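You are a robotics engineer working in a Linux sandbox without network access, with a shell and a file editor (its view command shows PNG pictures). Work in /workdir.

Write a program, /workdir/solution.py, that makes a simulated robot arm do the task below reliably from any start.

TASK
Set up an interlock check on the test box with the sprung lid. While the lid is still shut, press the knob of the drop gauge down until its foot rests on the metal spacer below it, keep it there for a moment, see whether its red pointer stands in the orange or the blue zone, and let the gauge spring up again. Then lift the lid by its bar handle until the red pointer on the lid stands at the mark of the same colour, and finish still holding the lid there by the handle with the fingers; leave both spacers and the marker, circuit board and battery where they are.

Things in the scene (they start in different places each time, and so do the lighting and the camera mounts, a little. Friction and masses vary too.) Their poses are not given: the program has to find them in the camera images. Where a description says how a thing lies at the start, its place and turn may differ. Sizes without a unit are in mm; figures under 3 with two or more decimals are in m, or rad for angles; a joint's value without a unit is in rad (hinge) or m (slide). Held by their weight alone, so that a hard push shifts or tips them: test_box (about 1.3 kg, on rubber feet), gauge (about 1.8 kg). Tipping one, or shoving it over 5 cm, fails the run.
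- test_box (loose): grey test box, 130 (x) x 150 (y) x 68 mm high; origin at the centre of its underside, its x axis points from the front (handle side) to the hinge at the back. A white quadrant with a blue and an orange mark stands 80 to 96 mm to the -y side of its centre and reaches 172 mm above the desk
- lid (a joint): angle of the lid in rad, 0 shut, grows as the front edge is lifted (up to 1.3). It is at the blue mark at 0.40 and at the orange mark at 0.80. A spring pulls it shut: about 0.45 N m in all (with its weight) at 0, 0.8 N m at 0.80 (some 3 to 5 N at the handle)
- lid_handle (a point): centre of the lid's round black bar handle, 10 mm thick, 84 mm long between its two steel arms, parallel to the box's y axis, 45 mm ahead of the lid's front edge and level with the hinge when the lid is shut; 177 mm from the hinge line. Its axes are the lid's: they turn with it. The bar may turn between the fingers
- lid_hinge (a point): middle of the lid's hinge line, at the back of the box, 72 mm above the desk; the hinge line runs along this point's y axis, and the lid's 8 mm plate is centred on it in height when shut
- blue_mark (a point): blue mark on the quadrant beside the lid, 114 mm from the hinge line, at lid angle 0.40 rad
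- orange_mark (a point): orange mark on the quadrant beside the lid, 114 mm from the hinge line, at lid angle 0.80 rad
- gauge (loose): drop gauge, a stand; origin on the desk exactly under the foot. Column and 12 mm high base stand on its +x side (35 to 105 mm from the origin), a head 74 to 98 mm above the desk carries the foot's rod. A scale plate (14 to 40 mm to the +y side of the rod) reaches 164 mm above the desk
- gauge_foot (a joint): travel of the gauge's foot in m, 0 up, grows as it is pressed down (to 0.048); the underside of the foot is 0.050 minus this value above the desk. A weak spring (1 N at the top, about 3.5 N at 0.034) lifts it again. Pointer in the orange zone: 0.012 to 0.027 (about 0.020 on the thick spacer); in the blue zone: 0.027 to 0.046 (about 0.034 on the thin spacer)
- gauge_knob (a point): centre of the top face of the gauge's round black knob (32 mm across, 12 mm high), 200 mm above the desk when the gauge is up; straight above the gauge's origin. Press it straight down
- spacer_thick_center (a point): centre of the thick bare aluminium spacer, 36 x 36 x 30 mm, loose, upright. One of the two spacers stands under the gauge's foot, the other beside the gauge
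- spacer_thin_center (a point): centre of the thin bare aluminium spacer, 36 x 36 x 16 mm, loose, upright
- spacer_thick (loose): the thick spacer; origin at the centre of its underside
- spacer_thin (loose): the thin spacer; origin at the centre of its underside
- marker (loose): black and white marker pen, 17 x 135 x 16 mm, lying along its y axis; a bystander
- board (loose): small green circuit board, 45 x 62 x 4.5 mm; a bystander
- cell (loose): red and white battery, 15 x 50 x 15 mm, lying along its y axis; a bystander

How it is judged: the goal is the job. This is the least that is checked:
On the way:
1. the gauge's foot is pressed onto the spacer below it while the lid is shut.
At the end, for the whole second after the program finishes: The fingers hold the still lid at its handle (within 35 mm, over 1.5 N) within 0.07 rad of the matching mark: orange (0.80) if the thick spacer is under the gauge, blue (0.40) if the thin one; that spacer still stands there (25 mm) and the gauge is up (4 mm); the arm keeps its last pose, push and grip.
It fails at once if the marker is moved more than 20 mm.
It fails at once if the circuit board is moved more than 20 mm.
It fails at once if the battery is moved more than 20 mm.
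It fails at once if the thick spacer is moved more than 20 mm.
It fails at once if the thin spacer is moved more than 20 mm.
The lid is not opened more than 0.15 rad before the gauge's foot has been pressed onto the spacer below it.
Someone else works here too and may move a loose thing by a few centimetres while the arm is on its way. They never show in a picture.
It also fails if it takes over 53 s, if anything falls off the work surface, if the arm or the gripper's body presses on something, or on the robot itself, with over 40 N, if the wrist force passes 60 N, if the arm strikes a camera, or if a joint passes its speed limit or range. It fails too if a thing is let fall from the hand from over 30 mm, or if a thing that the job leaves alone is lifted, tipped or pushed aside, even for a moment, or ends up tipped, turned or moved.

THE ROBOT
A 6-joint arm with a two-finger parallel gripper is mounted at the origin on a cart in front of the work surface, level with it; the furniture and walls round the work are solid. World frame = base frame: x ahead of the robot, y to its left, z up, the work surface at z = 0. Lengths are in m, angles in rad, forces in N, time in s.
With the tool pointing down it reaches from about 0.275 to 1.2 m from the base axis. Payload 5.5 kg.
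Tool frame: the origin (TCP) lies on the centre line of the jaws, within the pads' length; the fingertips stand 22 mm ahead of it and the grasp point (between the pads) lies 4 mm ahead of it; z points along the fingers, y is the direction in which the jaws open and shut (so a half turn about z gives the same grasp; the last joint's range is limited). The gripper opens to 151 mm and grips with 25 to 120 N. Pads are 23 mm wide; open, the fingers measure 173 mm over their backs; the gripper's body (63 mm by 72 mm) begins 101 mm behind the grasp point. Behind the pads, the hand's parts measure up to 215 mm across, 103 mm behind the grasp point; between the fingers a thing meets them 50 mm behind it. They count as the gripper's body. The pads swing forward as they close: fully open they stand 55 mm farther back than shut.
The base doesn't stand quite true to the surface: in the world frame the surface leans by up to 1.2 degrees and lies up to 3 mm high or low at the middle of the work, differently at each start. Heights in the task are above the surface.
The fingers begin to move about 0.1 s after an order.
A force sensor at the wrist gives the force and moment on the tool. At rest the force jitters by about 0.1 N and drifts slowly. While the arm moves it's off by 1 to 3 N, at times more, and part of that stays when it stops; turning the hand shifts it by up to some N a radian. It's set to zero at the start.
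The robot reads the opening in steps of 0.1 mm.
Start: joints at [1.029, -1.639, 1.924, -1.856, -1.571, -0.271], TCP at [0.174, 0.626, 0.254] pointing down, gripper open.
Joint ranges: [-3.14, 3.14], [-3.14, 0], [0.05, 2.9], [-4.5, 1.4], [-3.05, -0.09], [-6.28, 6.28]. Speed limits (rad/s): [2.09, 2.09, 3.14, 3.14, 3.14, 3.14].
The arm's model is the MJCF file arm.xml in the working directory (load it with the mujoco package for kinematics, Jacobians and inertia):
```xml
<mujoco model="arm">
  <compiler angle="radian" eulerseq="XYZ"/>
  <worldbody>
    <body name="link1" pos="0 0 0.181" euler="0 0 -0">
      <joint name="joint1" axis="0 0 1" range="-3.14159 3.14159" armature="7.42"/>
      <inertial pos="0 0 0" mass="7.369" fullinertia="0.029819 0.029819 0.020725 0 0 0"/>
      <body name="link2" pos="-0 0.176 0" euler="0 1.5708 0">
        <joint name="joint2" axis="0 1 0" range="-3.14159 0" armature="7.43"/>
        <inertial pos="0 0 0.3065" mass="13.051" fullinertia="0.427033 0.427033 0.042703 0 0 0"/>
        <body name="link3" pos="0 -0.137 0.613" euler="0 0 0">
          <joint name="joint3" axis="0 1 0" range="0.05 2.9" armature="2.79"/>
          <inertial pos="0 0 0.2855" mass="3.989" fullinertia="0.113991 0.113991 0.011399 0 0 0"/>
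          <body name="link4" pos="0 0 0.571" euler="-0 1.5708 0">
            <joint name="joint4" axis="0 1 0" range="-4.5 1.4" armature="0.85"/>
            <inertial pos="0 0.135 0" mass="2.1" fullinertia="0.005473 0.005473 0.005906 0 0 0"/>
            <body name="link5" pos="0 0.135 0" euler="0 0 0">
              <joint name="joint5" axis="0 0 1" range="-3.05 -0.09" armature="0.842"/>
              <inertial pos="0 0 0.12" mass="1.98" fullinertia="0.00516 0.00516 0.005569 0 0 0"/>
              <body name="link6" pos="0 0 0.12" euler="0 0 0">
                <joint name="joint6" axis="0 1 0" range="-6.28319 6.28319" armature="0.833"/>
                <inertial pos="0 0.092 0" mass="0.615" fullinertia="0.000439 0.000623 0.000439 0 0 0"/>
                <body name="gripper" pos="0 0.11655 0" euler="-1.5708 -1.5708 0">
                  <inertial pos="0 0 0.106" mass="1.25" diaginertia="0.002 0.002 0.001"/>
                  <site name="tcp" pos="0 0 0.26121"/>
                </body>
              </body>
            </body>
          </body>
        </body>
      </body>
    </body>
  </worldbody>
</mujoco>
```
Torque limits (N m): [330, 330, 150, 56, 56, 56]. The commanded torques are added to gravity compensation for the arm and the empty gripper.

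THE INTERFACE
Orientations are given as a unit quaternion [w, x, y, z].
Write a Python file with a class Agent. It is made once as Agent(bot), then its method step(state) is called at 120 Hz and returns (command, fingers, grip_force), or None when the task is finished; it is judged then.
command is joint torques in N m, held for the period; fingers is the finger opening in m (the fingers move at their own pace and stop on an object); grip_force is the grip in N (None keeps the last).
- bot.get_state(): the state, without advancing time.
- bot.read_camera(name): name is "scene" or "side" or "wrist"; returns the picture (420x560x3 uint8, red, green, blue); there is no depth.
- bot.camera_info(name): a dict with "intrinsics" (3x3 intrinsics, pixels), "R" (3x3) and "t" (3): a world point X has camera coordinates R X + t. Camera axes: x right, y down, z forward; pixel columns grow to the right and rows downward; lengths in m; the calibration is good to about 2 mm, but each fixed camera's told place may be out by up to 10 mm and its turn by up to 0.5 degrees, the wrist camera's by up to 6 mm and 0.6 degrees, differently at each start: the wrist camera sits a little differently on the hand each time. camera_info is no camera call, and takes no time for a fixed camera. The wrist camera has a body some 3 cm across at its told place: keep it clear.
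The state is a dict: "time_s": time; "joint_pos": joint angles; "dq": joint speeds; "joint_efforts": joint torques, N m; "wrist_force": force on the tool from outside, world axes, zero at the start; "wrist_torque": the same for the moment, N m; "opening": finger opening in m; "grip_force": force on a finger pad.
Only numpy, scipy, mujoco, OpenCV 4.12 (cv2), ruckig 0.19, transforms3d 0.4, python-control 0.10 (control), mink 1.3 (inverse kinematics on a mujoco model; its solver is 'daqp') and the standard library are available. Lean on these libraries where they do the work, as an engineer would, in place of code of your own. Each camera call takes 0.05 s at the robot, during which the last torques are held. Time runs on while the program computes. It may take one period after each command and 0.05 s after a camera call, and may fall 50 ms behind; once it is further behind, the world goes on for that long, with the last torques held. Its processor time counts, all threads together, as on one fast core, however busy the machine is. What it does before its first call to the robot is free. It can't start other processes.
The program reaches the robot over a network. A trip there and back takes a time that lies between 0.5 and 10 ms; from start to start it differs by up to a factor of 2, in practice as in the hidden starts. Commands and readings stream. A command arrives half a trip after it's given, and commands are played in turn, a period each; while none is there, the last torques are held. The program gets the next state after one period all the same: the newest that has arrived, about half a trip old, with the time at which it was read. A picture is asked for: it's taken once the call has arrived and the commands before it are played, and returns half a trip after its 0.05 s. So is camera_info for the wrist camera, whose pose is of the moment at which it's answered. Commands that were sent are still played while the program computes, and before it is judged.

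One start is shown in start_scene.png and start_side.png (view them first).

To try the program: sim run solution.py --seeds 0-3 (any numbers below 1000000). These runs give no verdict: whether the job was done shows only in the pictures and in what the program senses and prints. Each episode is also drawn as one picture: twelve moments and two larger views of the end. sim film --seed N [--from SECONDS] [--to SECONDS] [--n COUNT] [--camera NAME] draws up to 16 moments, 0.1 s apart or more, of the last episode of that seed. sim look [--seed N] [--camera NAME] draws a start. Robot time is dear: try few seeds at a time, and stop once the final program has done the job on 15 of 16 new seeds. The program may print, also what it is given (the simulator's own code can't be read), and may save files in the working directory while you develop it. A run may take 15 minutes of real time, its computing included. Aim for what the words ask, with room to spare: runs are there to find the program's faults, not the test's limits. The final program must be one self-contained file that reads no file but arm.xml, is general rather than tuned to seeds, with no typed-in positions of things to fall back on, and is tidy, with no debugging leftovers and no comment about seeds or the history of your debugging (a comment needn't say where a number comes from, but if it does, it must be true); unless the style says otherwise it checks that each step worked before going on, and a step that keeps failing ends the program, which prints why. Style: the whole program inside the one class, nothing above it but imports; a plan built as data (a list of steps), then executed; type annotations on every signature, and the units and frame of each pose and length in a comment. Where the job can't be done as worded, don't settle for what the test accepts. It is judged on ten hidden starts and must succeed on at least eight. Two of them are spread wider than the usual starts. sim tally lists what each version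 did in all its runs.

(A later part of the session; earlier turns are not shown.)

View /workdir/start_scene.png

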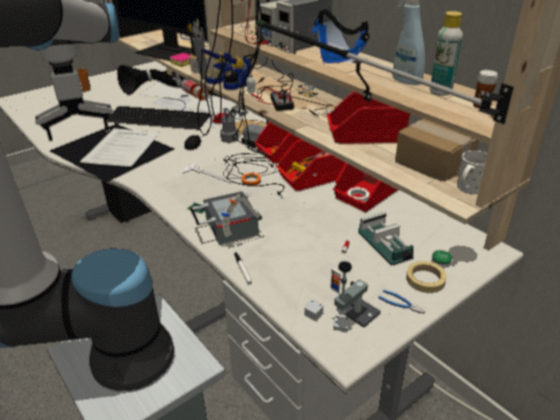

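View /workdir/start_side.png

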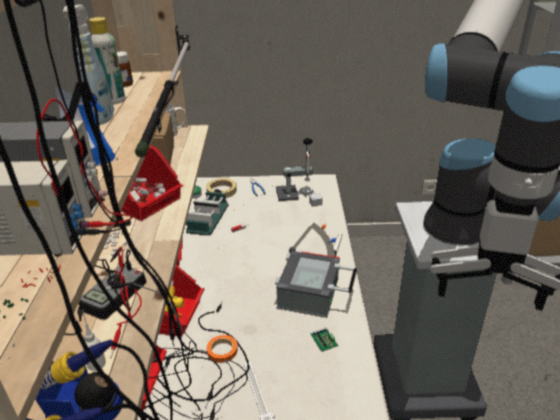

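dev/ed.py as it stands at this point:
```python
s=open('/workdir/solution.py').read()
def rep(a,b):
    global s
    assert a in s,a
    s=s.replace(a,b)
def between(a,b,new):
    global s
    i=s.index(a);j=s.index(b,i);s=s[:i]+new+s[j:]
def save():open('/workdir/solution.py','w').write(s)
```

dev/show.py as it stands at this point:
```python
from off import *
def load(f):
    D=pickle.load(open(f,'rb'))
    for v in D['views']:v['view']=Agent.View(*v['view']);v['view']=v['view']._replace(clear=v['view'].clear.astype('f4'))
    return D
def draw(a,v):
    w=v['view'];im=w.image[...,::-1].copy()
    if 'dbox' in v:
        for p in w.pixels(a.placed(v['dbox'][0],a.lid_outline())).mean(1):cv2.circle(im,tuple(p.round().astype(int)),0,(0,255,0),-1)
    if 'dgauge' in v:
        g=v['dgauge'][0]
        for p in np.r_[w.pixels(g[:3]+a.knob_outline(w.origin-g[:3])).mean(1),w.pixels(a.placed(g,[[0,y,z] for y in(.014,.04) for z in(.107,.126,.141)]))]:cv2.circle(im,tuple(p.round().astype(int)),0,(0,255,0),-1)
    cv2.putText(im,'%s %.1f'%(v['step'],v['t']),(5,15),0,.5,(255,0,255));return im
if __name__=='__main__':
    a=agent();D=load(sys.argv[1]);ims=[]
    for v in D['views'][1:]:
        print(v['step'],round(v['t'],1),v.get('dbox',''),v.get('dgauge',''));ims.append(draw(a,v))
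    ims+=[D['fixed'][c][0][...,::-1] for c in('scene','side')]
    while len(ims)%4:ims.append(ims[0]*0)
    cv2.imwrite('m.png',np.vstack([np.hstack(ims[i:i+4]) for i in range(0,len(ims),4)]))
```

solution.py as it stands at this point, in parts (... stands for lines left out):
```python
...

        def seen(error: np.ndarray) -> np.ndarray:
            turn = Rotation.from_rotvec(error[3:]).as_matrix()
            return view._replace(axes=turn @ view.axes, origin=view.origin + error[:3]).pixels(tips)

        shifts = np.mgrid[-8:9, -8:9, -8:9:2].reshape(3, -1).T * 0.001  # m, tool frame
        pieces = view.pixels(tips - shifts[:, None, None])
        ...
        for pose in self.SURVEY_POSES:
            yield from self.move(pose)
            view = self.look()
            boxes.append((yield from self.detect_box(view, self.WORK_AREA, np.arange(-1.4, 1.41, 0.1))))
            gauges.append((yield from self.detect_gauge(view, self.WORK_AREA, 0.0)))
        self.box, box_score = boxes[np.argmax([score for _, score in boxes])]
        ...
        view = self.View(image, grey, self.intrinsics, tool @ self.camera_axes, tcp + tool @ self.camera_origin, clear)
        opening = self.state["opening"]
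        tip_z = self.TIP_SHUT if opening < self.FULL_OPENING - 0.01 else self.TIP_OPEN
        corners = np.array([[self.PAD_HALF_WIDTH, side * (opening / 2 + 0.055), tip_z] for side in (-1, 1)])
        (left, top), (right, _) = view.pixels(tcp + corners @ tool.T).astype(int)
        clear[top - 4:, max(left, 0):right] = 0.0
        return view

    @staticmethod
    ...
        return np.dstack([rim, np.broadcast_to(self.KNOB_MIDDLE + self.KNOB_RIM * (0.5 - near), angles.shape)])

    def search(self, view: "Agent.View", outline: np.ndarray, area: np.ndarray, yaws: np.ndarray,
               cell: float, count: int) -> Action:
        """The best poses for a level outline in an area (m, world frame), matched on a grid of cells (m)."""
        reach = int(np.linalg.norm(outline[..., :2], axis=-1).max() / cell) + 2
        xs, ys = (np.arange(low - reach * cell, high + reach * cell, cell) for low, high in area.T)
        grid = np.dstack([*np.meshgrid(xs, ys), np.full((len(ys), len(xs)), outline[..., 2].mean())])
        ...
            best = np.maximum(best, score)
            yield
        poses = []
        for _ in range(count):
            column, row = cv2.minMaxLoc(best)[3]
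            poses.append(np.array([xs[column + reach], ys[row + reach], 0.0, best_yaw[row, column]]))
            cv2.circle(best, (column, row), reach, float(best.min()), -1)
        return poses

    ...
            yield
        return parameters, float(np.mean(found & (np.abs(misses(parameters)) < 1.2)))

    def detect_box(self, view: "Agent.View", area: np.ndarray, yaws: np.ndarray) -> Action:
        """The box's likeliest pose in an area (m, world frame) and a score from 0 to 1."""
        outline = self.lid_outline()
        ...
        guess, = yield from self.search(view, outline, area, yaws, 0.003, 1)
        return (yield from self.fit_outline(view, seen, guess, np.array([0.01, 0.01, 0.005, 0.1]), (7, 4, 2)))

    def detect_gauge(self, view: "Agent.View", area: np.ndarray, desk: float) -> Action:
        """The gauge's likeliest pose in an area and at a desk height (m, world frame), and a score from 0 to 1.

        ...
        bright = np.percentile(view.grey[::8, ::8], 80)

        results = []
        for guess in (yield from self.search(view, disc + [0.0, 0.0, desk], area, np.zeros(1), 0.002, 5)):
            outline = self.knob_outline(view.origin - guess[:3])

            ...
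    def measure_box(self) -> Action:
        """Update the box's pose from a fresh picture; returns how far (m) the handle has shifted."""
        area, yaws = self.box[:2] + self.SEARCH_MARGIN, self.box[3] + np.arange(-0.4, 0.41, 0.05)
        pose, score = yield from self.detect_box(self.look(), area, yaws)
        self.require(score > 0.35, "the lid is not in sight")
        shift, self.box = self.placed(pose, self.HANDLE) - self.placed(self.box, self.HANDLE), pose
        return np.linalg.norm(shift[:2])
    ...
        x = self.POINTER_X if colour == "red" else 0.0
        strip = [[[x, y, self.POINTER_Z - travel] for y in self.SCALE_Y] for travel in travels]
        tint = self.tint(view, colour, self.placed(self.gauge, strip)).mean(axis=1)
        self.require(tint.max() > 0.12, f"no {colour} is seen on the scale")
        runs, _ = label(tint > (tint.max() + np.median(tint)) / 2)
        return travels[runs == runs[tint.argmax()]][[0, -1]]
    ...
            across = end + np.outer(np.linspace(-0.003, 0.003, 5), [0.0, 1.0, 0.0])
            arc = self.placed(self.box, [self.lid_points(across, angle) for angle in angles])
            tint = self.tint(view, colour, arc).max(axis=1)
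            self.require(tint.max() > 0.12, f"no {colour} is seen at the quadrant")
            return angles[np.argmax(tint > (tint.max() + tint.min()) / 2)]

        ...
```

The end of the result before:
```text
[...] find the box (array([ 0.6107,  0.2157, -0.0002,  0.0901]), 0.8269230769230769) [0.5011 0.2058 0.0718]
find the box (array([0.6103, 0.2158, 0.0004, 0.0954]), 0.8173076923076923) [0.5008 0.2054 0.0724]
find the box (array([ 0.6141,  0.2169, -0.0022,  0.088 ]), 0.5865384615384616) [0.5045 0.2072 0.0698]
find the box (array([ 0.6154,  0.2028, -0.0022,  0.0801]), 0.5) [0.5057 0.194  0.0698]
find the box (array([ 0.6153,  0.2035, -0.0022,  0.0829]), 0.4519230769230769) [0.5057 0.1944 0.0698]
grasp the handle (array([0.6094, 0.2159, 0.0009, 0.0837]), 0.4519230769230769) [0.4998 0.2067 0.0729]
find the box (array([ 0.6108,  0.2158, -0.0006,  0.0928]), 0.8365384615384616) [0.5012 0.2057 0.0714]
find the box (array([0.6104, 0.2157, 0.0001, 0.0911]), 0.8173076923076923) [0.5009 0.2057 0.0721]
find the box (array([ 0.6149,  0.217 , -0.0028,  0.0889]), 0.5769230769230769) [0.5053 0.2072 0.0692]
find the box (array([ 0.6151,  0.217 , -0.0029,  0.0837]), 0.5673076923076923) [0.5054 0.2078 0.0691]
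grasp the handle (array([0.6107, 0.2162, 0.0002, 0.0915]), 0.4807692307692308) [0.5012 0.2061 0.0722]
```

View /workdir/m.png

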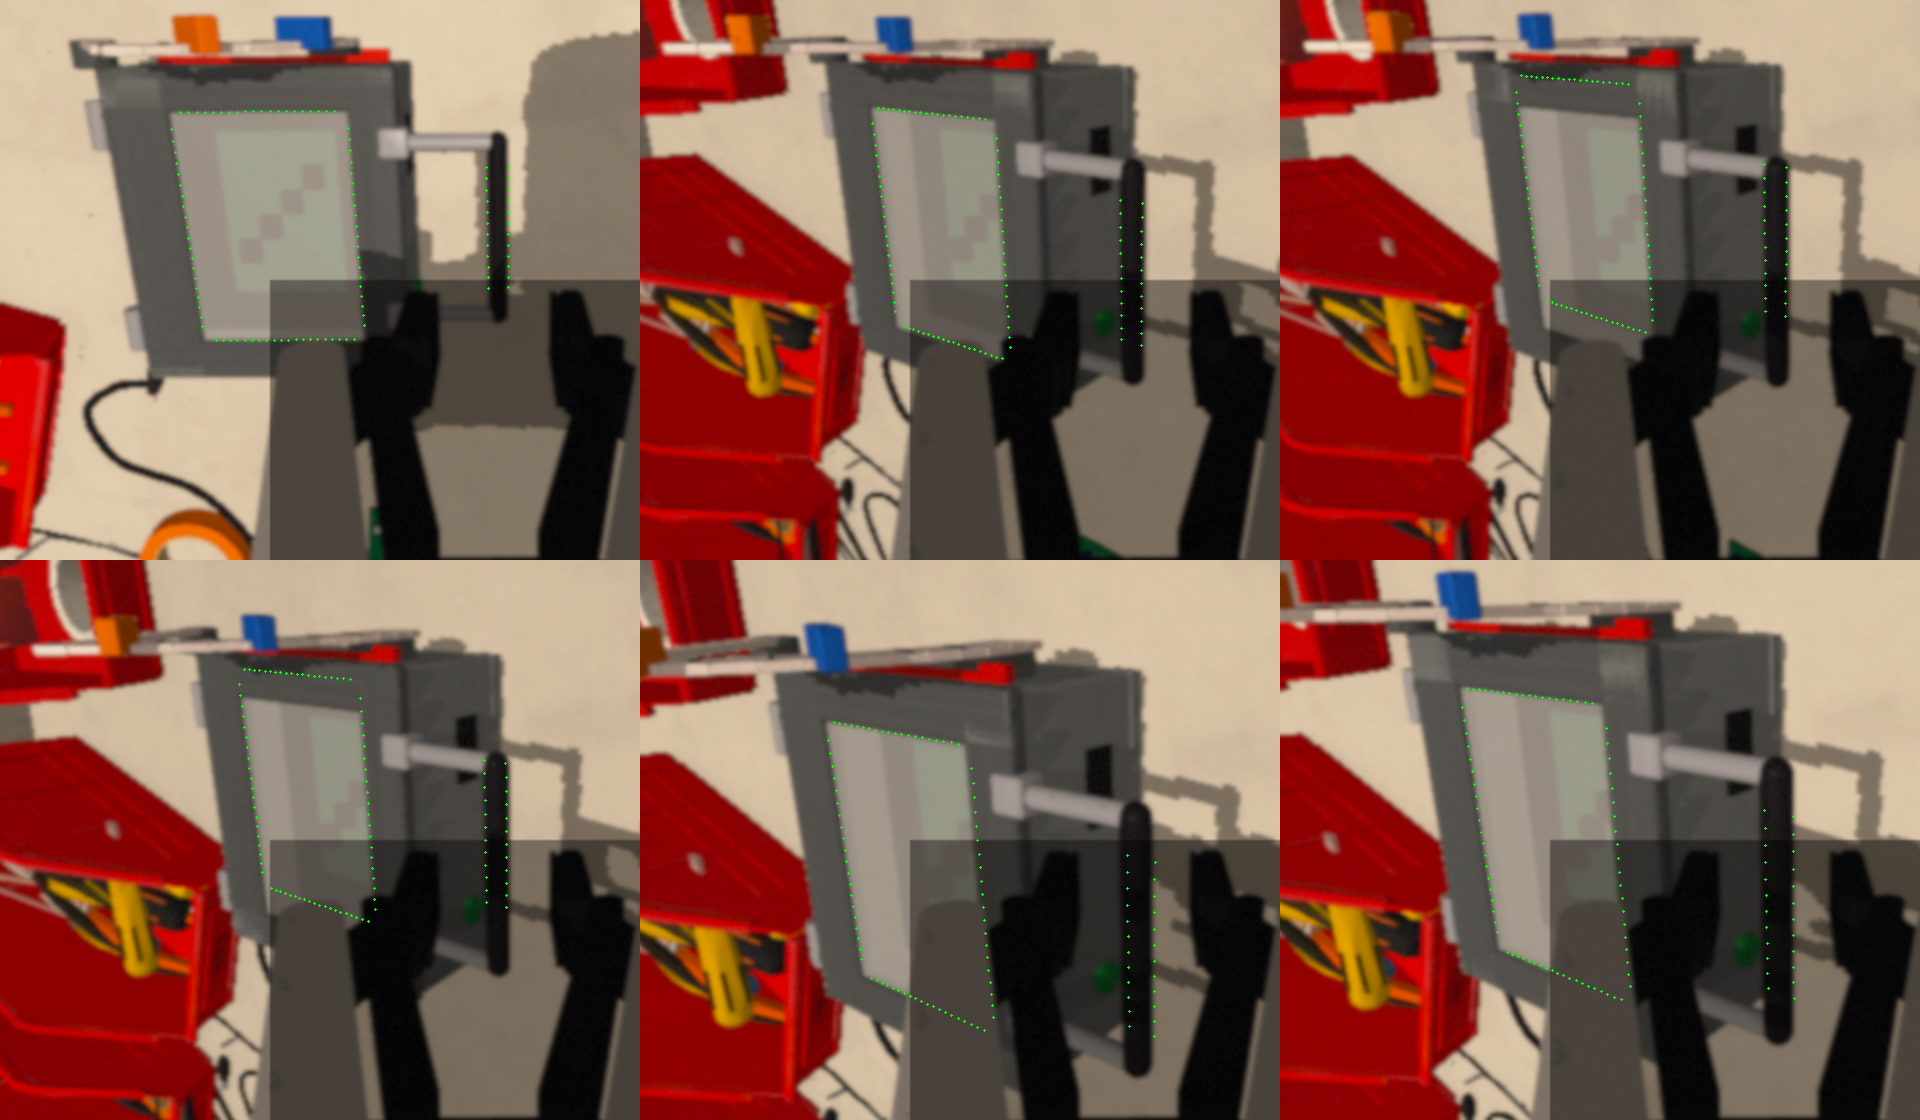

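```bash
cd /workdir; python - <<'E'
import sys;sys.path.insert(0,'dev')
from ed import *
between("        corners = np.array([[self.PAD_HALF_WIDTH, side","        return view\n",'''        for beside, behind in ((0.020, 0.0), (0.045, 0.035)):  # m from the fingertips: the pads, then their links
            corners = [[self.PAD_HALF_WIDTH, side * (opening / 2 + beside), tip_z - behind] for side in (-1, 1)]
            (left, top), (right, _) = view.pixels(tcp + np.array(corners) @ tool.T).astype(int)
            clear[top - 3:, max(left, 0):right] = 0.0
''')
rep('''               cell: float, count: int) -> Action:
        """The best poses for a level outline in an area (m, world frame), matched on a grid of cells (m)."""
''','''               cell: float, apart: float) -> Action:
        """The four best poses for a level outline in an area (m, world frame).

        The picture is laid flat on a grid of cells (m); the poses lie at least apart (m) from each other.
        """
''')
rep("for _ in range(count):","for _ in range(4):")
rep("(column, row), reach, float","(column, row), round(apart / cell), float")
rep("np.zeros(1), 0.002, 5)","np.zeros(1), 0.002, 0.025)")
between("    def detect_box","    def detect_gauge",'''    def detect_box(self, view: "Agent.View", area: np.ndarray, yaws: np.ndarray, desk: Optional[float]) -> Action:
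        """The box's likeliest pose in an area (m, world frame), and a score from 0 to 1.

        The desk's height (m, world frame) is fitted too unless it is given.
        """
        outline = self.lid_outline()

        def levelled(pose: np.ndarray) -> np.ndarray:
            return pose if desk is None else np.r_[pose[:2], desk, pose[3]]

        def seen(pose: np.ndarray) -> np.ndarray:
            return view.pixels(self.placed(levelled(pose), outline))

        results = []
        for guess in (yield from self.search(view, self.placed(levelled(np.zeros(4)), outline), area, yaws, 0.003, 0.009)):
            pose, share = yield from self.fit_outline(view, seen, guess, np.array([0.01, 0.01, 0.005, 0.1]), (6, 3, 2))
            results.append((levelled(pose), share))
        return results[np.argmax([score for _, score in results])]

''')
rep("        for guess in (yield from self.search(view, self.placed(levelled(np.zeros(4)), outline), area, yaws, 0.003, 0.009)):","        guesses = yield from self.search(view, outline + [0.0, 0.0, desk or 0.0], area, yaws, 0.003, 0.009)\n        for guess in guesses:")
rep("np.arange(-1.4, 1.41, 0.1))))","np.arange(-1.4, 1.41, 0.1), None)))")
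rep("        pose, score = yield from self.detect_box(self.look(), area, yaws)\n","        desk = self.box[2] if self.hand[5] > 0.1 else None  # a leaning view tells the height poorly\n        pose, score = yield from self.detect_box(self.look(), area, yaws, desk)\n")
rep('tint.max() > 0.12, f"no {colour} is seen on','np.ptp(tint) > 0.06, f"no {colour} is seen on')
rep('tint.max() > 0.12, f"no {colour} is seen at','np.ptp(tint) > 0.06, f"no {colour} is seen at')
save()
E
cat > dev/b2.py <<'E'
from show import *
a=agent();a.bot.sh=dict(a.bot.sh)
for f in sorted(glob.glob('data/r_*'))[3:]:
    D=load(f);o='';z=0;prev=None
    for v in D['views']:
        if 'dbox' not in v:continue
        w=v['view'];a.bot.sh['img']=w.image;a.state['opening']=v['op'];a.tool_frame=lambda:v['tool'];p,R=v['tool'];a.camera_axes=R.T@w.axes;a.camera_origin=R.T@(w.origin-p);w=a.look()
        sv=v['step'].startswith('survey');b=v['dbox'][0];lean=R[2,2]>-.99
        x,s=run(a.detect_box(w,a.WORK_AREA if sv else b[:2]+a.SEARCH_MARGIN,np.arange(-1.4,1.41,.1) if sv else b[3]+np.arange(-.4,.41,.05),z if lean else None));z=x[2];h=a.placed(x,a.HANDLE)
        o+=' %s%.2f:%.1f'%('L' if lean else '',s,0 if prev is None else np.linalg.norm((h-prev)[:2])*1e3);prev=h
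        if lean:keep=w
    print(f[5:],o)
cv2.imwrite('m.png',(keep.image[...,::-1]*(.6+.4*keep.clear[...,None])).astype('u1'))
E
python dev/b2.py
```

View /workdir/m.png

```bash
cd /workdir; cat solution.py; awk 'length>120{print FILENAME": "FNR}' solution.py
```

```text
r_21816803.pkl  0.99:0.0 0.90:1.0 0.99:1.9 0.88:0.7 L0.75:19.7 L0.69:18.1 L0.62:17.7
r_21826017.pkl  1.00:0.0 0.72:0.8 0.99:0.9 0.84:0.5 L0.69:1.1 L0.63:0.4
r_21826062.pkl  0.90:0.0 1.00:2.3 0.72:27.0 0.78:0.7 L0.68:0.6 L0.61:0.3
r_21826758.pkl  0.89:0.0 0.81:0.8 0.99:1.5 0.87:0.3 L0.70:2.0 L0.69:18.4 L0.50:18.2
r_21857255.pkl  1.00:0.0 1.00:1.2 0.99:1.6 0.87:0.6 L0.48:1.8 L0.57:0.2 L0.49:1.5 0.99:0.7 0.87:0.4 L0.54:0.8 L0.56:0.7 L0.49:1.4
r_21868007.pkl  1.00:0.0 0.85:1.0 0.99:1.0 0.86:0.9 L0.70:0.6 L0.62:0.5
r_21868445.pkl  1.00:0.0 0.99:1.7 1.00:5.5 0.85:1.2 L0.66:20.3 L0.72:0.5 L0.65:0.3
r_21868526.pkl  1.00:0.0 0.38:576.6 0.99:573.9 0.86:0.3 L0.71:17.1 L0.69:0.2 L0.62:0.4
r_21869636.pkl  1.00:0.0 0.92:0.4 1.00:0.6 0.87:0.5 L0.65:1.6 L0.60:0.6 L0.49:0.3 L0.45:1.2 1.00:1.0 0.87:0.3 L0.59:1.8 L0.60:0.5 L0.49:0.8
r_21872898.pkl  1.00:0.0 0.87:1.0 1.00:2.0 0.88:0.5 L0.76:1.1 L0.67:0.6
r_21873313.pkl  1.00:0.0 0.70:1.6 0.99:0.1 0.86:0.6 L0.72:0.7 L0.66:0.1
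```

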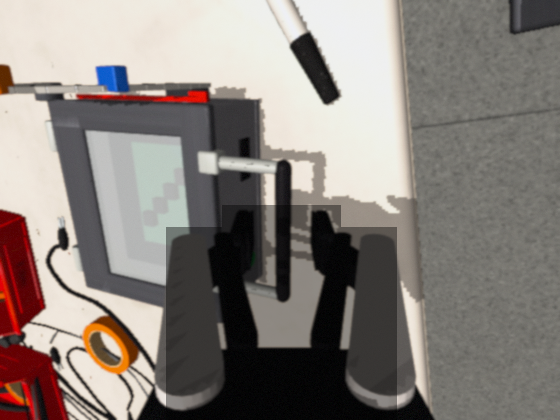

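```text
from functools import partial
from typing import Any, Callable, Generator, NamedTuple, Optional

import cv2
import mink
import mujoco
import numpy as np
import ruckig
from scipy.interpolate import CubicSpline
from scipy.ndimage import label, map_coordinates
from scipy.optimize import least_squares
from scipy.spatial.transform import Rotation


class Agent:
    """Interlock check: press and read the drop gauge, then hold the lid at the matching mark.

    Units are m, rad, N and s. The world frame is the robot's base frame.
    A hand pose is [x, y, z, yaw, tilt, roll]: the TCP in the world frame, the wrist camera's heading
    about world z, and how far the fingers point from straight down towards and to the right of it.
    The pose of the box or the gauge is [x, y, z, yaw]: its origin in the world frame.
    An outline is an (n, 2, 3) array of short edge pieces, each with its brighter side on its
    left as the camera sees it.
    """

    Action = Generator[None, None, Any]  # yields once per control period

    class Failed(Exception):
        """A step's check did not hold."""

    class Step(NamedTuple):
        name: str
        action: Callable[[], "Agent.Action"]
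        retry_from: str  # the step to go back to if this one fails

    class View(NamedTuple):
        image: np.ndarray  # RGB
        grey: np.ndarray  # slightly blurred
        intrinsics: np.ndarray  # pixels
        axes: np.ndarray  # the camera's axes as columns, world frame
        origin: np.ndarray  # m, world frame
        clear: np.ndarray  # 1 where the fingers hide nothing

        def pixels(self, points: np.ndarray) -> np.ndarray:
            """Column and row of points (m, world frame)."""
            rays = (points - self.origin) @ self.axes @ self.intrinsics.T
            return rays[..., :2] / rays[..., 2:]

    # Arm
    JOINT_SPEED = 0.55 * np.array([2.09, 2.09, 3.14, 3.14, 3.14, 3.14])  # rad/s
    JOINT_ACCELERATION = np.array([2.0, 2.0, 2.5, 4.0, 4.0, 5.0])  # rad/s^2
    JOINT_DRAG = np.array([4.5, 3.5, 0.7, 0.45, 0.3, 0.5])  # N m s/rad
    STIFFNESS, DAMPING = 256.0, 28.0  # 1/s^2 and 1/s, per unit of inertia
    BUMP_FORCE = 12.0  # N, stops a move that should touch nothing
    TRIES = 3

    # Gripper: m, tool frame
    PAD_HALF_WIDTH = 0.0115
    TIP_SHUT, TIP_OPEN = 0.022, -0.033  # z of the fingertips
    GRASP_POINT = 0.004  # z
    FULL_OPENING, HANDLE_OPENING = 0.151, 0.036
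    WRIST_LENGTH = 0.38  # from the TCP back to the wrist's centre
    LIGHT_GRIP, FIRM_GRIP = 30.0, 80.0  # N

    # Work area: m, world frame
    WORK_AREA = np.array([[0.32, -0.40], [0.78, 0.52]])  # lowest and highest x, y searched
    SEARCH_MARGIN = np.array([[-0.08], [0.08]])  # round the place where a thing was last seen
    SURVEY_POSES = np.array([[0.50, 0.20, 0.46, 0.0, 0.0, 0.0], [0.50, -0.10, 0.46, 0.0, 0.0, 0.0]])
    WRIST_RADIUS = 0.30  # the wrist's centre keeps this far from the base axis
    WRIST_MAX_X = 0.66  # and, where it can, this side of the shelves and their lamp
    TRAVEL_HEIGHT = 0.27  # TCP z at which the hand clears the gauge and the box

    # Gauge: m, gauge frame
    KNOB_TOP, KNOB_MIDDLE, KNOB_RADIUS = 0.200, 0.194, 0.016
    KNOB_RIM = 0.006  # height of its side between the rounded edges
    POINTER_X, POINTER_Z = -0.004, 0.153  # the pointer when the gauge is up; the scale is at x = 0
    SCALE_Y = np.linspace(0.020, 0.029, 4)  # where the pointer runs over the zones
    ZONES = {"orange": (0.012, 0.027), "blue": (0.027, 0.046)}  # travel of the foot
    PRESS_FORCE = 9.0  # N, twice the most that the gauge's spring gives

    # Box: m, box frame with the lid shut
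    HINGE = np.array([0.067, 0.0, 0.072])
    HANDLE = np.array([-0.110, 0.0, 0.072])
    BAR_RADIUS, BAR_HALF_LENGTH = 0.005, 0.038
    WINDOW_X, WINDOW_HALF_Y, WINDOW_Z = (-0.043, 0.037), 0.056, 0.074
    MARKS = {"blue": 0.40, "orange": 0.80}  # rad, lid angle
    POINTER_END = np.array([-0.062, -0.080, 0.068])  # outer lower edge of the lid's pointer
    MARK_END = np.array([-0.057, -0.091, 0.069])  # outer lower edge of a mark, were it at angle 0
    TWIST_LEAD = 1.08  # rad of hand turn per rad of lid
    DRAW = 0.007  # m towards the box's front per rad of lid

    def __init__(self, bot: Any) -> None:
        cv2.setNumThreads(1)
        self.bot = bot
        self.model = mujoco.MjModel.from_xml_path("arm.xml")
        self.data = mujoco.MjData(self.model)
        self.ik_state = mink.Configuration(self.model)
        self.ik_task = mink.FrameTask("tcp", "site", position_cost=1.0, orientation_cost=1.0)
        self.ik_limits = [mink.ConfigurationLimit(self.model)]

        self.state = bot.get_state()
        self.force = np.array(self.state["wrist_force"])  # N, world frame, smoothed
        self.q_ref = np.array(self.state["joint_pos"])
        self.dq_ref, self.ddq_ref = np.zeros(6), np.zeros(6)
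        tcp, tool = self.tool_frame()
        self.hand = np.r_[tcp, np.arctan2(-tool[1, 0], -tool[0, 0]), 0.0, 0.0]  # commanded hand pose
        self.opening = self.FULL_OPENING  # m, commanded

        camera = bot.camera_info("wrist")
        axes = np.array(camera["R"]).T
        self.intrinsics = np.array(camera["intrinsics"])
        self.camera_axes = tool.T @ axes  # tool frame
        self.camera_origin = tool.T @ (-axes @ np.array(camera["t"]) - tcp)  # m, tool frame

        self.gauge: Optional[np.ndarray] = None  # pose, world frame
        self.box: Optional[np.ndarray] = None  # pose, world frame
        self.travel = 0.0  # m, of the gauge's foot as felt by the arm
        self.colour = ""  # the zone that the gauge's pointer stood in
        self.roll = 0.0  # rad, of the hand at the grasp
        self.gripping = False  # whether the fingers are closed at the handle
        self.lid_angle = 0.0  # rad, commanded
        self.program = self.execute(self.make_plan())

    # ---------------------------------------------------------------- plan

    def make_plan(self) -> list["Agent.Step"]:
        return [
            self.Step("calibrate the camera", self.calibrate_camera, "calibrate the camera"),
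            self.Step("survey the desk", self.survey, "survey the desk"),
            self.Step("find the gauge", self.find_gauge, "survey the desk"),
            self.Step("press the knob", self.press_knob, "find the gauge"),
            self.Step("read the pointer", self.read_gauge, "find the gauge"),
            self.Step("release the knob", self.release_knob, "find the gauge"),
            self.Step("find the box", self.find_box, "find the box"),
            self.Step("grasp the handle", self.grasp_handle, "find the box"),
            self.Step("lift the lid", self.lift_lid, "find the box"),
            self.Step("hold at the mark", self.hold_at_mark, "find the box"),
        ]

    def execute(self, plan: list["Agent.Step"]) -> Action:
        """Run the steps in turn; after a failure back off and resume from an earlier step."""
        names = [step.name for step in plan]
        failures = dict.fromkeys(names, 0)
        index = 0
        while index < len(plan):
            step = plan[index]
            try:
                yield from step.action()
                index += 1
            except self.Failed as reason:
                print(f"{self.state['time_s']:.1f} s: could not {step.name}: {reason}")
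                failures[step.name] += 1
                try:
                    yield from self.back_off()
                    self.require(failures[step.name] < self.TRIES, f"failed {self.TRIES} times")
                except self.Failed as last_reason:
                    print(f"Giving up on '{step.name}': {last_reason}")
                    return
                index = names.index(step.retry_from)

    def require(self, condition: bool, reason: str) -> None:
        if not condition:
            raise self.Failed(reason)

    def back_off(self) -> Action:
        """Lower the lid and let go of it if it is held, then rise clear of everything."""
        if self.gripping:
            if self.holds_bar():
                yield from self.swing_lid(0.0)
            self.gripping, self.lid_angle, self.opening = False, 0.0, self.HANDLE_OPENING
            yield from self.wait(0.7)
        if self.hand[5] > 0.1:  # leaning in at the handle: rising at once could hook the bar
            withdrawn = self.hand - np.r_[0.04 * self.tool_axes(*self.hand[3:])[:, 2], np.zeros(3)]
            yield from self.follow(self.line_to(withdrawn), 0.1, np.inf)
        yield from self.rise()

    # ---------------------------------------------------------------- steps

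    def calibrate_camera(self) -> Action:
        """Correct the camera's place on the hand from where it sees the open fingertips."""
        yield from self.wait(0.05)
        half = self.state["opening"] / 2
        x, z = self.PAD_HALF_WIDTH, self.TIP_OPEN
        tips = np.concatenate([  # m, tool frame: the near and the inner edge of each finger's end
            self.edge([x, -half - 0.008, z], [x, -half, z], 8),
            self.edge([x, -half, z], [-x, -half, z], 8),
            self.edge([-x, half, z], [x, half, z], 8),
            self.edge([x, half, z], [x, half + 0.008, z], 8)])
        view = self.look()
        view = view._replace(axes=self.camera_axes, origin=self.camera_origin, clear=np.ones_like(view.clear))

        def seen(error: np.ndarray) -> np.ndarray:
            turn = Rotation.from_rotvec(error[3:]).as_matrix()
            return view._replace(axes=turn @ view.axes, origin=view.origin + error[:3]).pixels(tips)

        shifts = np.mgrid[-8:9, -8:9, -8:9:2].reshape(3, -1).T * 0.001  # m, tool frame
        pieces = view.pixels(tips - shifts[:, None, None])
        middles, across = pieces.mean(axis=2), 2.5 * self.normals(pieces)
        shade = np.log(view.grey + 15.0)
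        contrast = np.minimum(self.sample(shade, middles + across) - self.sample(shade, middles - across), 1.0)
        guess = np.r_[shifts[contrast.sum(axis=1).argmax()], np.zeros(3)]
        error, share = yield from self.fit_outline(view, seen, guess, np.array([0.004] * 3 + [0.003] * 3), (4, 2))
        self.require(share > 0.7 and np.abs(error[:3]).max() < 0.01, "the fingertips are not seen clearly")
        self.camera_origin = self.camera_origin + error[:3]
        self.camera_axes = Rotation.from_rotvec(error[3:]).as_matrix() @ self.camera_axes

    def survey(self) -> Action:
        """Look over the work area from high up and keep the best sight of the box and the gauge."""
        self.opening = self.FULL_OPENING
        boxes, gauges = [], []
        for pose in self.SURVEY_POSES:
            yield from self.move(pose)
            view = self.look()
            boxes.append((yield from self.detect_box(view, self.WORK_AREA, np.arange(-1.4, 1.41, 0.1), None)))
            gauges.append((yield from self.detect_gauge(view, self.WORK_AREA, 0.0)))
        self.box, box_score = boxes[np.argmax([score for _, score in boxes])]
        self.gauge, gauge_score = gauges[np.argmax([score for _, score in gauges])]
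        self.require(box_score > 0.5, "the box is not in sight")
        self.require(gauge_score > 0.3, "the gauge is not in sight")

    def find_gauge(self) -> Action:
        """Sight the knob from above and from in front of the scale, and cross the two lines."""
        self.opening = 0.0
        overhead = self.placed(self.gauge, [0.055, 0.0, self.TRAVEL_HEIGHT])
        yield from self.move(np.r_[overhead, self.gauge[3], 0.0, 0.0])
        start, end = yield from self.sight_knob()
        yield from self.move(self.knob_pose(0.05, beyond=0.03))
        other_start, other_end = yield from self.sight_knob()
        (along, other_along), *_ = np.linalg.lstsq(np.c_[end - start, other_start - other_end], other_start - start)
        knob = other_start + other_along * (other_end - other_start)
        gap = np.linalg.norm(start + along * (end - start) - knob)
        self.require(gap < 0.004 and abs(knob[2] - self.KNOB_MIDDLE) < 0.014, "it moved between two looks")
        self.gauge = np.r_[knob[:2], knob[2] - self.KNOB_MIDDLE, self.gauge[3]]

    def press_knob(self) -> Action:
        """Press the knob straight down until something far stiffer than the spring stops it."""
        yield from self.move(self.knob_pose(0.012, beyond=0.022))
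        before = self.gauge
        yield from self.sight_knob()
        self.require(np.linalg.norm(self.gauge[:2] - before[:2]) < 0.006, "the gauge has moved")
        yield from self.move(self.knob_pose(0.008))
        unloaded = self.force[2]
        top = self.knob_pose(0.0)[2]
        stopped = yield from self.follow(self.line_to(self.knob_pose(-0.050)), 0.02, self.PRESS_FORCE)
        self.require(stopped, "nothing stopped the fingers")
        for _ in range(2):
            yield from self.wait(0.2)
            lacking = self.PRESS_FORCE - (self.force[2] - unloaded)
            if lacking > 1.0:
                yield from self.follow(self.line_to(self.hand - [0, 0, 0.004, 0, 0, 0]), 0.004, lacking)
        yield from self.wait(0.2)
        self.travel = top - self.tool_frame()[0][2]
        self.require(self.force[2] - unloaded > 0.65 * self.PRESS_FORCE, "the foot is not resting on anything")
        self.require(0.012 < self.travel < 0.042, f"stopped after {self.travel * 1000:.0f} mm, not on a spacer")

    def read_gauge(self) -> Action:
        """Keep the foot on the spacer, see which zone the pointer stands in, and compare with the arm's travel."""
        yield from self.wait(0.6)
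        view = self.look()
        yield from self.wait(0.6)
        past_orange_edge = self.painted_span(view, "red").mean() - self.painted_span(view, "orange")[0]
        seen = self.ZONES["orange"][0] + past_orange_edge
        zones = [colour for colour, (low, high) in self.ZONES.items() if low <= seen < high]
        report = f"pointer seen at {seen * 1000:.1f} mm, knob pressed by {self.travel * 1000:.1f} mm"
        self.require(len(zones) == 1 and abs(seen - self.travel) < 0.007, report)
        self.colour = zones[0]
        print(f"Gauge reads {self.colour}: {report}")

    def release_knob(self) -> Action:
        """Let the gauge rise under the fingers and see that it is up again."""
        yield from self.follow(self.line_to(self.knob_pose(0.010)), 0.05, 2 * self.BUMP_FORCE)
        yield from self.move(self.knob_pose(0.012, beyond=0.022))
        self.require(self.painted_span(self.look(), "red").mean() < 0.006, "the gauge has not sprung up")
        yield from self.rise()

    def find_box(self) -> Action:
        """Measure the box from above its handle, then close in until it stays put."""
        self.opening = self.HANDLE_OPENING
        for height in (self.TRAVEL_HEIGHT - self.HANDLE[2], 0.13):
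            yield from self.move(self.handle_pose(height))
            yield from self.measure_box()
        for _ in range(3):
            self.roll = self.grasp_roll()
            yield from self.move(self.handle_pose(0.065, self.roll))
< truncated lines 285-431 >
..., area: np.ndarray, yaws: np.ndarray,
               cell: float, apart: float) -> Action:
        """The four best poses for a level outline in an area (m, world frame).

        The picture is laid flat on a grid of cells (m); the poses lie at least apart (m) from each other.
        """
        reach = int(np.linalg.norm(outline[..., :2], axis=-1).max() / cell) + 2
        xs, ys = (np.arange(low - reach * cell, high + reach * cell, cell) for low, high in area.T)
        grid = np.dstack([*np.meshgrid(xs, ys), np.full((len(ys), len(xs)), outline[..., 2].mean())])
        pixels = view.pixels(grid).astype(np.float32)
        shade = np.log(view.grey + 15.0)
        top_view = cv2.GaussianBlur(cv2.remap(shade, pixels, None, cv2.INTER_LINEAR), (0, 0), 0.8)
        usable = cv2.erode(cv2.remap(view.clear, pixels, None, cv2.INTER_NEAREST), np.ones((7, 7)))
        slope = np.array(np.gradient(top_view)[::-1])
        slope *= usable / (np.hypot(*slope) + 0.08)
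        yield

        height, width = len(ys) - 2 * reach, len(xs) - 2 * reach
        best, best_yaw = np.full((height, width), -np.inf, np.float32), np.zeros((height, width))
        for yaw in yaws:
            pieces = self.placed(np.array([0.0, 0.0, 0.0, yaw]), outline)[..., :2]
            score = np.zeros_like(best)
            for (column, row), normal in zip(np.rint(pieces.mean(axis=1) / cell + reach).astype(int),
                                             -self.normals(pieces)):  # the grid is a mirrored picture
                for part, weight in zip(slope, normal):
                    cv2.scaleAdd(part[row:row + height, column:column + width], weight, score, score)
            best_yaw[score > best] = yaw
            best = np.maximum(best, score)
            yield
        poses = []
        for _ in range(4):
            column, row = cv2.minMaxLoc(best)[3]
            poses.append(np.array([xs[column + reach], ys[row + reach], 0.0, best_yaw[row, column]]))
            cv2.circle(best, (column, row), round(apart / cell), float(best.min()), -1)
        return poses

    def fit_outline(self, view: "Agent.View", seen: Callable[[np.ndarray], np.ndarray], guess: np.ndarray,
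                    spread: np.ndarray, reaches: tuple[int, ...]) -> Action:
        """Adjust parameters until the outline in pixels, seen(parameters), lies on the picture's edges.

        Each pass looks for edges within its reach (pixels); spread is how far off the guess may be.
        Returns the parameters and the share of the outline that has found its edge.
        """
        def misses(parameters: np.ndarray) -> np.ndarray:
            return ((seen(parameters).mean(axis=1) - targets) * normals).sum(axis=1)

        def residuals(parameters: np.ndarray) -> np.ndarray:
            return np.r_[misses(parameters) * found, 0.5 * (parameters - guess) / spread]

        parameters = guess
        for reach in reaches:
            pieces = seen(parameters)
            normals = self.normals(pieces)
            offsets = np.arange(-reach - 1, reach + 1.01, 0.25)
            probes = pieces.mean(axis=1)[:, None] + offsets[:, None] * normals[:, None]
            profile = self.sample(view.grey, probes)
            rises = profile[:, 8:] - profile[:, :-8]
            targets = probes[np.arange(len(probes)), rises.argmax(axis=1) + 4]
            found = (rises.max(axis=1) > 8.0) & (self.sample(view.clear, probes).min(axis=1) > 0.5)
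            parameters = least_squares(residuals, parameters, loss="cauchy", f_scale=0.3 * reach,
                                       x_scale=spread, max_nfev=10).x
            yield
        return parameters, float(np.mean(found & (np.abs(misses(parameters)) < 1.2)))

    def detect_box(self, view: "Agent.View", area: np.ndarray, yaws: np.ndarray, desk: Optional[float]) -> Action:
        """The box's likeliest pose in an area (m, world frame), and a score from 0 to 1.

        The desk's height (m, world frame) is fitted too unless it is given.
        """
        outline = self.lid_outline()

        def levelled(pose: np.ndarray) -> np.ndarray:
            return pose if desk is None else np.r_[pose[:2], desk, pose[3]]

        def seen(pose: np.ndarray) -> np.ndarray:
            return view.pixels(self.placed(levelled(pose), outline))

        results = []
        guesses = yield from self.search(view, outline + [0.0, 0.0, desk or 0.0], area, yaws, 0.003, 0.009)
        for guess in guesses:
            pose, share = yield from self.fit_outline(view, seen, guess, np.array([0.01, 0.01, 0.005, 0.1]), (6, 3, 2))
            results.append((levelled(pose), share))
        return results[np.argmax([score for _, score in results])]

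    def detect_gauge(self, view: "Agent.View", area: np.ndarray, desk: float) -> Action:
        """The gauge's likeliest pose in an area and at a desk height (m, world frame), and a score from 0 to 1.

        A black disc scores up to a half; the rest is for the pointer and the zones beside it, which give the yaw.
        """
        painted = {colour: np.array([[0.0, y, self.POINTER_Z - travel]
                                     for y in np.linspace(0.015, 0.039, 7) for travel in np.linspace(*span, 5)])
                   for colour, span in self.ZONES.items()}  # m, gauge frame
        painted["red"] = np.array([[self.POINTER_X, y, self.POINTER_Z] for y in self.SCALE_Y])
        yaws = np.arange(-1.3, 1.31, 0.02)
        turns = Rotation.from_euler("z", -yaws[:, None]).as_matrix()
        disc = self.knob_outline(np.zeros(3))
        bright = np.percentile(view.grey[::8, ::8], 80)

        results = []
        for guess in (yield from self.search(view, disc + [0.0, 0.0, desk], area, np.zeros(1), 0.002, 0.025)):
            outline = self.knob_outline(view.origin - guess[:3])

            def seen(place: np.ndarray) -> np.ndarray:
                return view.pixels(np.r_[place, desk] + outline)

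            place, share = yield from self.fit_outline(view, seen, guess[:2], np.full(2, 0.01), (4, 2))
            origin = np.r_[place, desk]
            face = self.sample(view.grey, view.pixels(origin + disc[:, 0] * [0.6, 0.6, 1.0]))
            blackness = np.clip(1.5 * (1.0 - np.percentile(face, 90) / bright), 0.0, 1.0)
            paint = sum(self.tint(view, colour, origin + points @ turns).mean(axis=1)
                        for colour, points in painted.items())
            score = share * blackness * (1.0 + min(paint.max(), 1.0)) / 2
            results.append((np.r_[origin, yaws[paint.argmax()]], score))
            yield
        return results[np.argmax([score for _, score in results])]

    def sight_knob(self) -> Action:
        """Update the gauge's pose from a fresh picture; returns the camera's and the knob's place (m, world frame)."""
        view = self.look()
        pose, score = yield from self.detect_gauge(view, self.gauge[:2] + self.SEARCH_MARGIN, self.gauge[2])
        self.require(score > 0.3, "the gauge is not in sight")
        self.gauge = pose
        return view.origin, self.placed(pose, [0.0, 0.0, self.KNOB_MIDDLE])

    def measure_box(self) -> Action:
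        """Update the box's pose from a fresh picture; returns how far (m) the handle has shifted."""
        area, yaws = self.box[:2] + self.SEARCH_MARGIN, self.box[3] + np.arange(-0.4, 0.41, 0.05)
        desk = self.box[2] if self.hand[5] > 0.1 else None  # a leaning view tells the height poorly
        pose, score = yield from self.detect_box(self.look(), area, yaws, desk)
        self.require(score > 0.35, "the lid is not in sight")
        shift, self.box = self.placed(pose, self.HANDLE) - self.placed(self.box, self.HANDLE), pose
        return np.linalg.norm(shift[:2])

    def painted_span(self, view: "Agent.View", colour: str) -> np.ndarray:
        """From where to where (m of travel) the red pointer or a zone lies along the gauge's scale.

        The pointer stands in front of the scale, so each is traced in its own plane.
        """
        travels = np.arange(-0.015, 0.060, 0.0005)
        x = self.POINTER_X if colour == "red" else 0.0
        strip = [[[x, y, self.POINTER_Z - travel] for y in self.SCALE_Y] for travel in travels]
        tint = self.tint(view, colour, self.placed(self.gauge, strip)).mean(axis=1)
        self.require(np.ptp(tint) > 0.06, f"no {colour} is seen on the scale")
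        runs, _ = label(tint > (tint.max() + np.median(tint)) / 2)
        return travels[runs == runs[tint.argmax()]][[0, -1]]

    def pointer_miss(self, view: "Agent.View") -> float:
        """How far (rad) the lid's pointer stands past the mark of the wanted colour."""
        angles = self.MARKS[self.colour] + np.arange(-0.25, 0.25, 0.002)

        def onset(colour: str, end: np.ndarray) -> float:
            across = end + np.outer(np.linspace(-0.003, 0.003, 5), [0.0, 1.0, 0.0])
            arc = self.placed(self.box, [self.lid_points(across, angle) for angle in angles])
            tint = self.tint(view, colour, arc).max(axis=1)
            self.require(np.ptp(tint) > 0.06, f"no {colour} is seen at the quadrant")
            return angles[np.argmax(tint > (tint.max() + tint.min()) / 2)]

        return onset("red", self.POINTER_END) - onset(self.colour, self.MARK_END)

    # ---------------------------------------------------------------- motion

    def tool_frame(self) -> tuple[np.ndarray, np.ndarray]:
        """The measured TCP (m) and the tool's axes as columns, world frame."""
        self.data.qpos[:] = self.state["joint_pos"]
        mujoco.mj_kinematics(self.model, self.data)
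        site = self.data.site("tcp")
        return site.xpos.copy(), site.xmat.reshape(3, 3).copy()

    def holds_bar(self) -> bool:
        return 0.002 < self.state["opening"] < 2 * self.BAR_RADIUS + 0.003 and self.state["grip_force"] > 20.0

    def joints_for(self, pose: np.ndarray, near: np.ndarray) -> np.ndarray:
        """Joint angles for a hand pose, close to the given ones."""
        turn = mink.SO3.from_matrix(self.tool_axes(*pose[3:]))
        self.ik_task.set_target(mink.SE3.from_rotation_and_translation(turn, pose[:3]))
        self.ik_state.update(near)
        for _ in range(20):
            change = mink.solve_ik(self.ik_state, [self.ik_task], 1.0, "daqp", 1e-6, limits=self.ik_limits)
            self.ik_state.integrate_inplace(change, 1.0)
            if np.linalg.norm(self.ik_task.compute_error(self.ik_state)) < 1e-5:
                return self.ik_state.q.copy()
        raise self.Failed("the pose is out of reach")

    def line_to(self, pose: np.ndarray) -> np.ndarray:
        return np.linspace(self.hand, pose, 9)

    def follow(self, poses: np.ndarray, speed: float, force_limit: float) -> Action:
        """Pass smoothly through hand poses at a TCP speed (m/s).

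        Brakes and returns True if the wrist force changes by more than force_limit (N).
        """
        joints = [self.q_ref]
        for pose in poses[1:]:
            joints.append(self.joints_for(pose, joints[-1]))
            yield
        knots = np.linspace(0.0, 1.0, len(poses))
        path = CubicSpline(knots, joints)
        rates = np.abs(path(knots, 1)).max(axis=0) + 1e-4
        length = np.linalg.norm(np.diff(poses[:, :3], axis=0), axis=1).sum() + 1e-4

        goal, timing, planner = ruckig.InputParameter(1), ruckig.Trajectory(1), ruckig.Ruckig(1)
        acceleration = min(5 * speed / length, (self.JOINT_ACCELERATION / rates).min())
        goal.current_position, goal.target_position = [0.0], [1.0]
        goal.max_velocity = [min(speed / length, (self.JOINT_SPEED / rates).min())]
        goal.max_acceleration, goal.max_jerk = [acceleration], [8 * acceleration]
        planner.calculate(goal, timing)

        start, start_force, stopped, elapsed = self.state["time_s"], self.force, False, 0.0
        while elapsed < timing.duration:
            elapsed = min(self.state["time_s"] - start, timing.duration)
            (s,), (ds,), (dds,) = timing.at_time(elapsed)
            self.q_ref, self.dq_ref = path(s), path(s, 1) * ds
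            self.ddq_ref = path(s, 1) * dds + path(s, 2) * ds ** 2
            if not stopped and np.linalg.norm(self.force - start_force) > force_limit:
                goal.control_interface = ruckig.ControlInterface.Velocity
                goal.current_position, goal.current_velocity, goal.current_acceleration = [s], [ds], [dds]
                goal.max_acceleration, goal.max_jerk = [3 * acceleration], [300 * acceleration]
                planner.calculate(goal, timing)
                start, stopped, elapsed = self.state["time_s"], True, 0.0
            yield
        self.dq_ref, self.ddq_ref = np.zeros(6), np.zeros(6)
        self.hand = CubicSpline(knots, poses)(s if timing.duration > 0.0 else 1.0)
        return stopped

    def move(self, pose: np.ndarray, speed: float = 0.45) -> Action:
        """Go straight to a hand pose without touching anything, and settle."""
        self.require(not (yield from self.follow(self.line_to(pose), speed, self.BUMP_FORCE)), "the hand hit something")
        yield from self.wait(0.15)

    def rise(self) -> Action:
        if self.hand[2] < self.TRAVEL_HEIGHT - 0.001:
            yield from self.follow(self.line_to(np.r_[self.hand[:2], self.TRAVEL_HEIGHT, self.hand[3:]]), 0.15, np.inf)

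    def swing_lid(self, angle: float) -> Action:
        """Carry the bar round the hinge to a lid angle (rad)."""
        angles = np.linspace(self.lid_angle, angle, 9)
        poses = np.array([self.handle_pose(0.0, self.roll, between) for between in angles])
        stopped = yield from self.follow(poses, 0.045, 25.0)
        self.lid_angle = angles[np.linalg.norm(poses - self.hand, axis=1).argmin()]
        self.require(not stopped, "the lid resists")

    def wait(self, seconds: float) -> Action:
        end = self.state["time_s"] + seconds
        while self.state["time_s"] < end:
            yield

    def torques(self) -> np.ndarray:
        """Computed-torque tracking of the joint reference (N m, on top of gravity compensation)."""
        model, data = self.model, self.data
        data.qpos[:], data.qvel[:] = self.state["joint_pos"], 0.0
        mujoco.mj_forward(model, data)
        gravity = data.qfrc_bias.copy()
        data.qvel[:] = self.dq_ref
        mujoco.mj_forward(model, data)

        acceleration = (self.ddq_ref + self.STIFFNESS * (self.q_ref - data.qpos)
                        + self.DAMPING * (self.dq_ref - self.state["dq"]))
        inertial = np.zeros(6)
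        mujoco.mj_mulM(model, data, inertial, acceleration)
        return inertial + data.qfrc_bias - gravity + self.JOINT_DRAG * self.dq_ref

    def step(self, state: dict) -> Optional[tuple[np.ndarray, float, float]]:
        self.state = state
        self.force = 0.6 * self.force + 0.4 * np.asarray(state["wrist_force"])
        try:
            next(self.program)
        except StopIteration:
            return None
        return self.torques(), self.opening, self.FIRM_GRIP if self.gripping else self.LIGHT_GRIP
```

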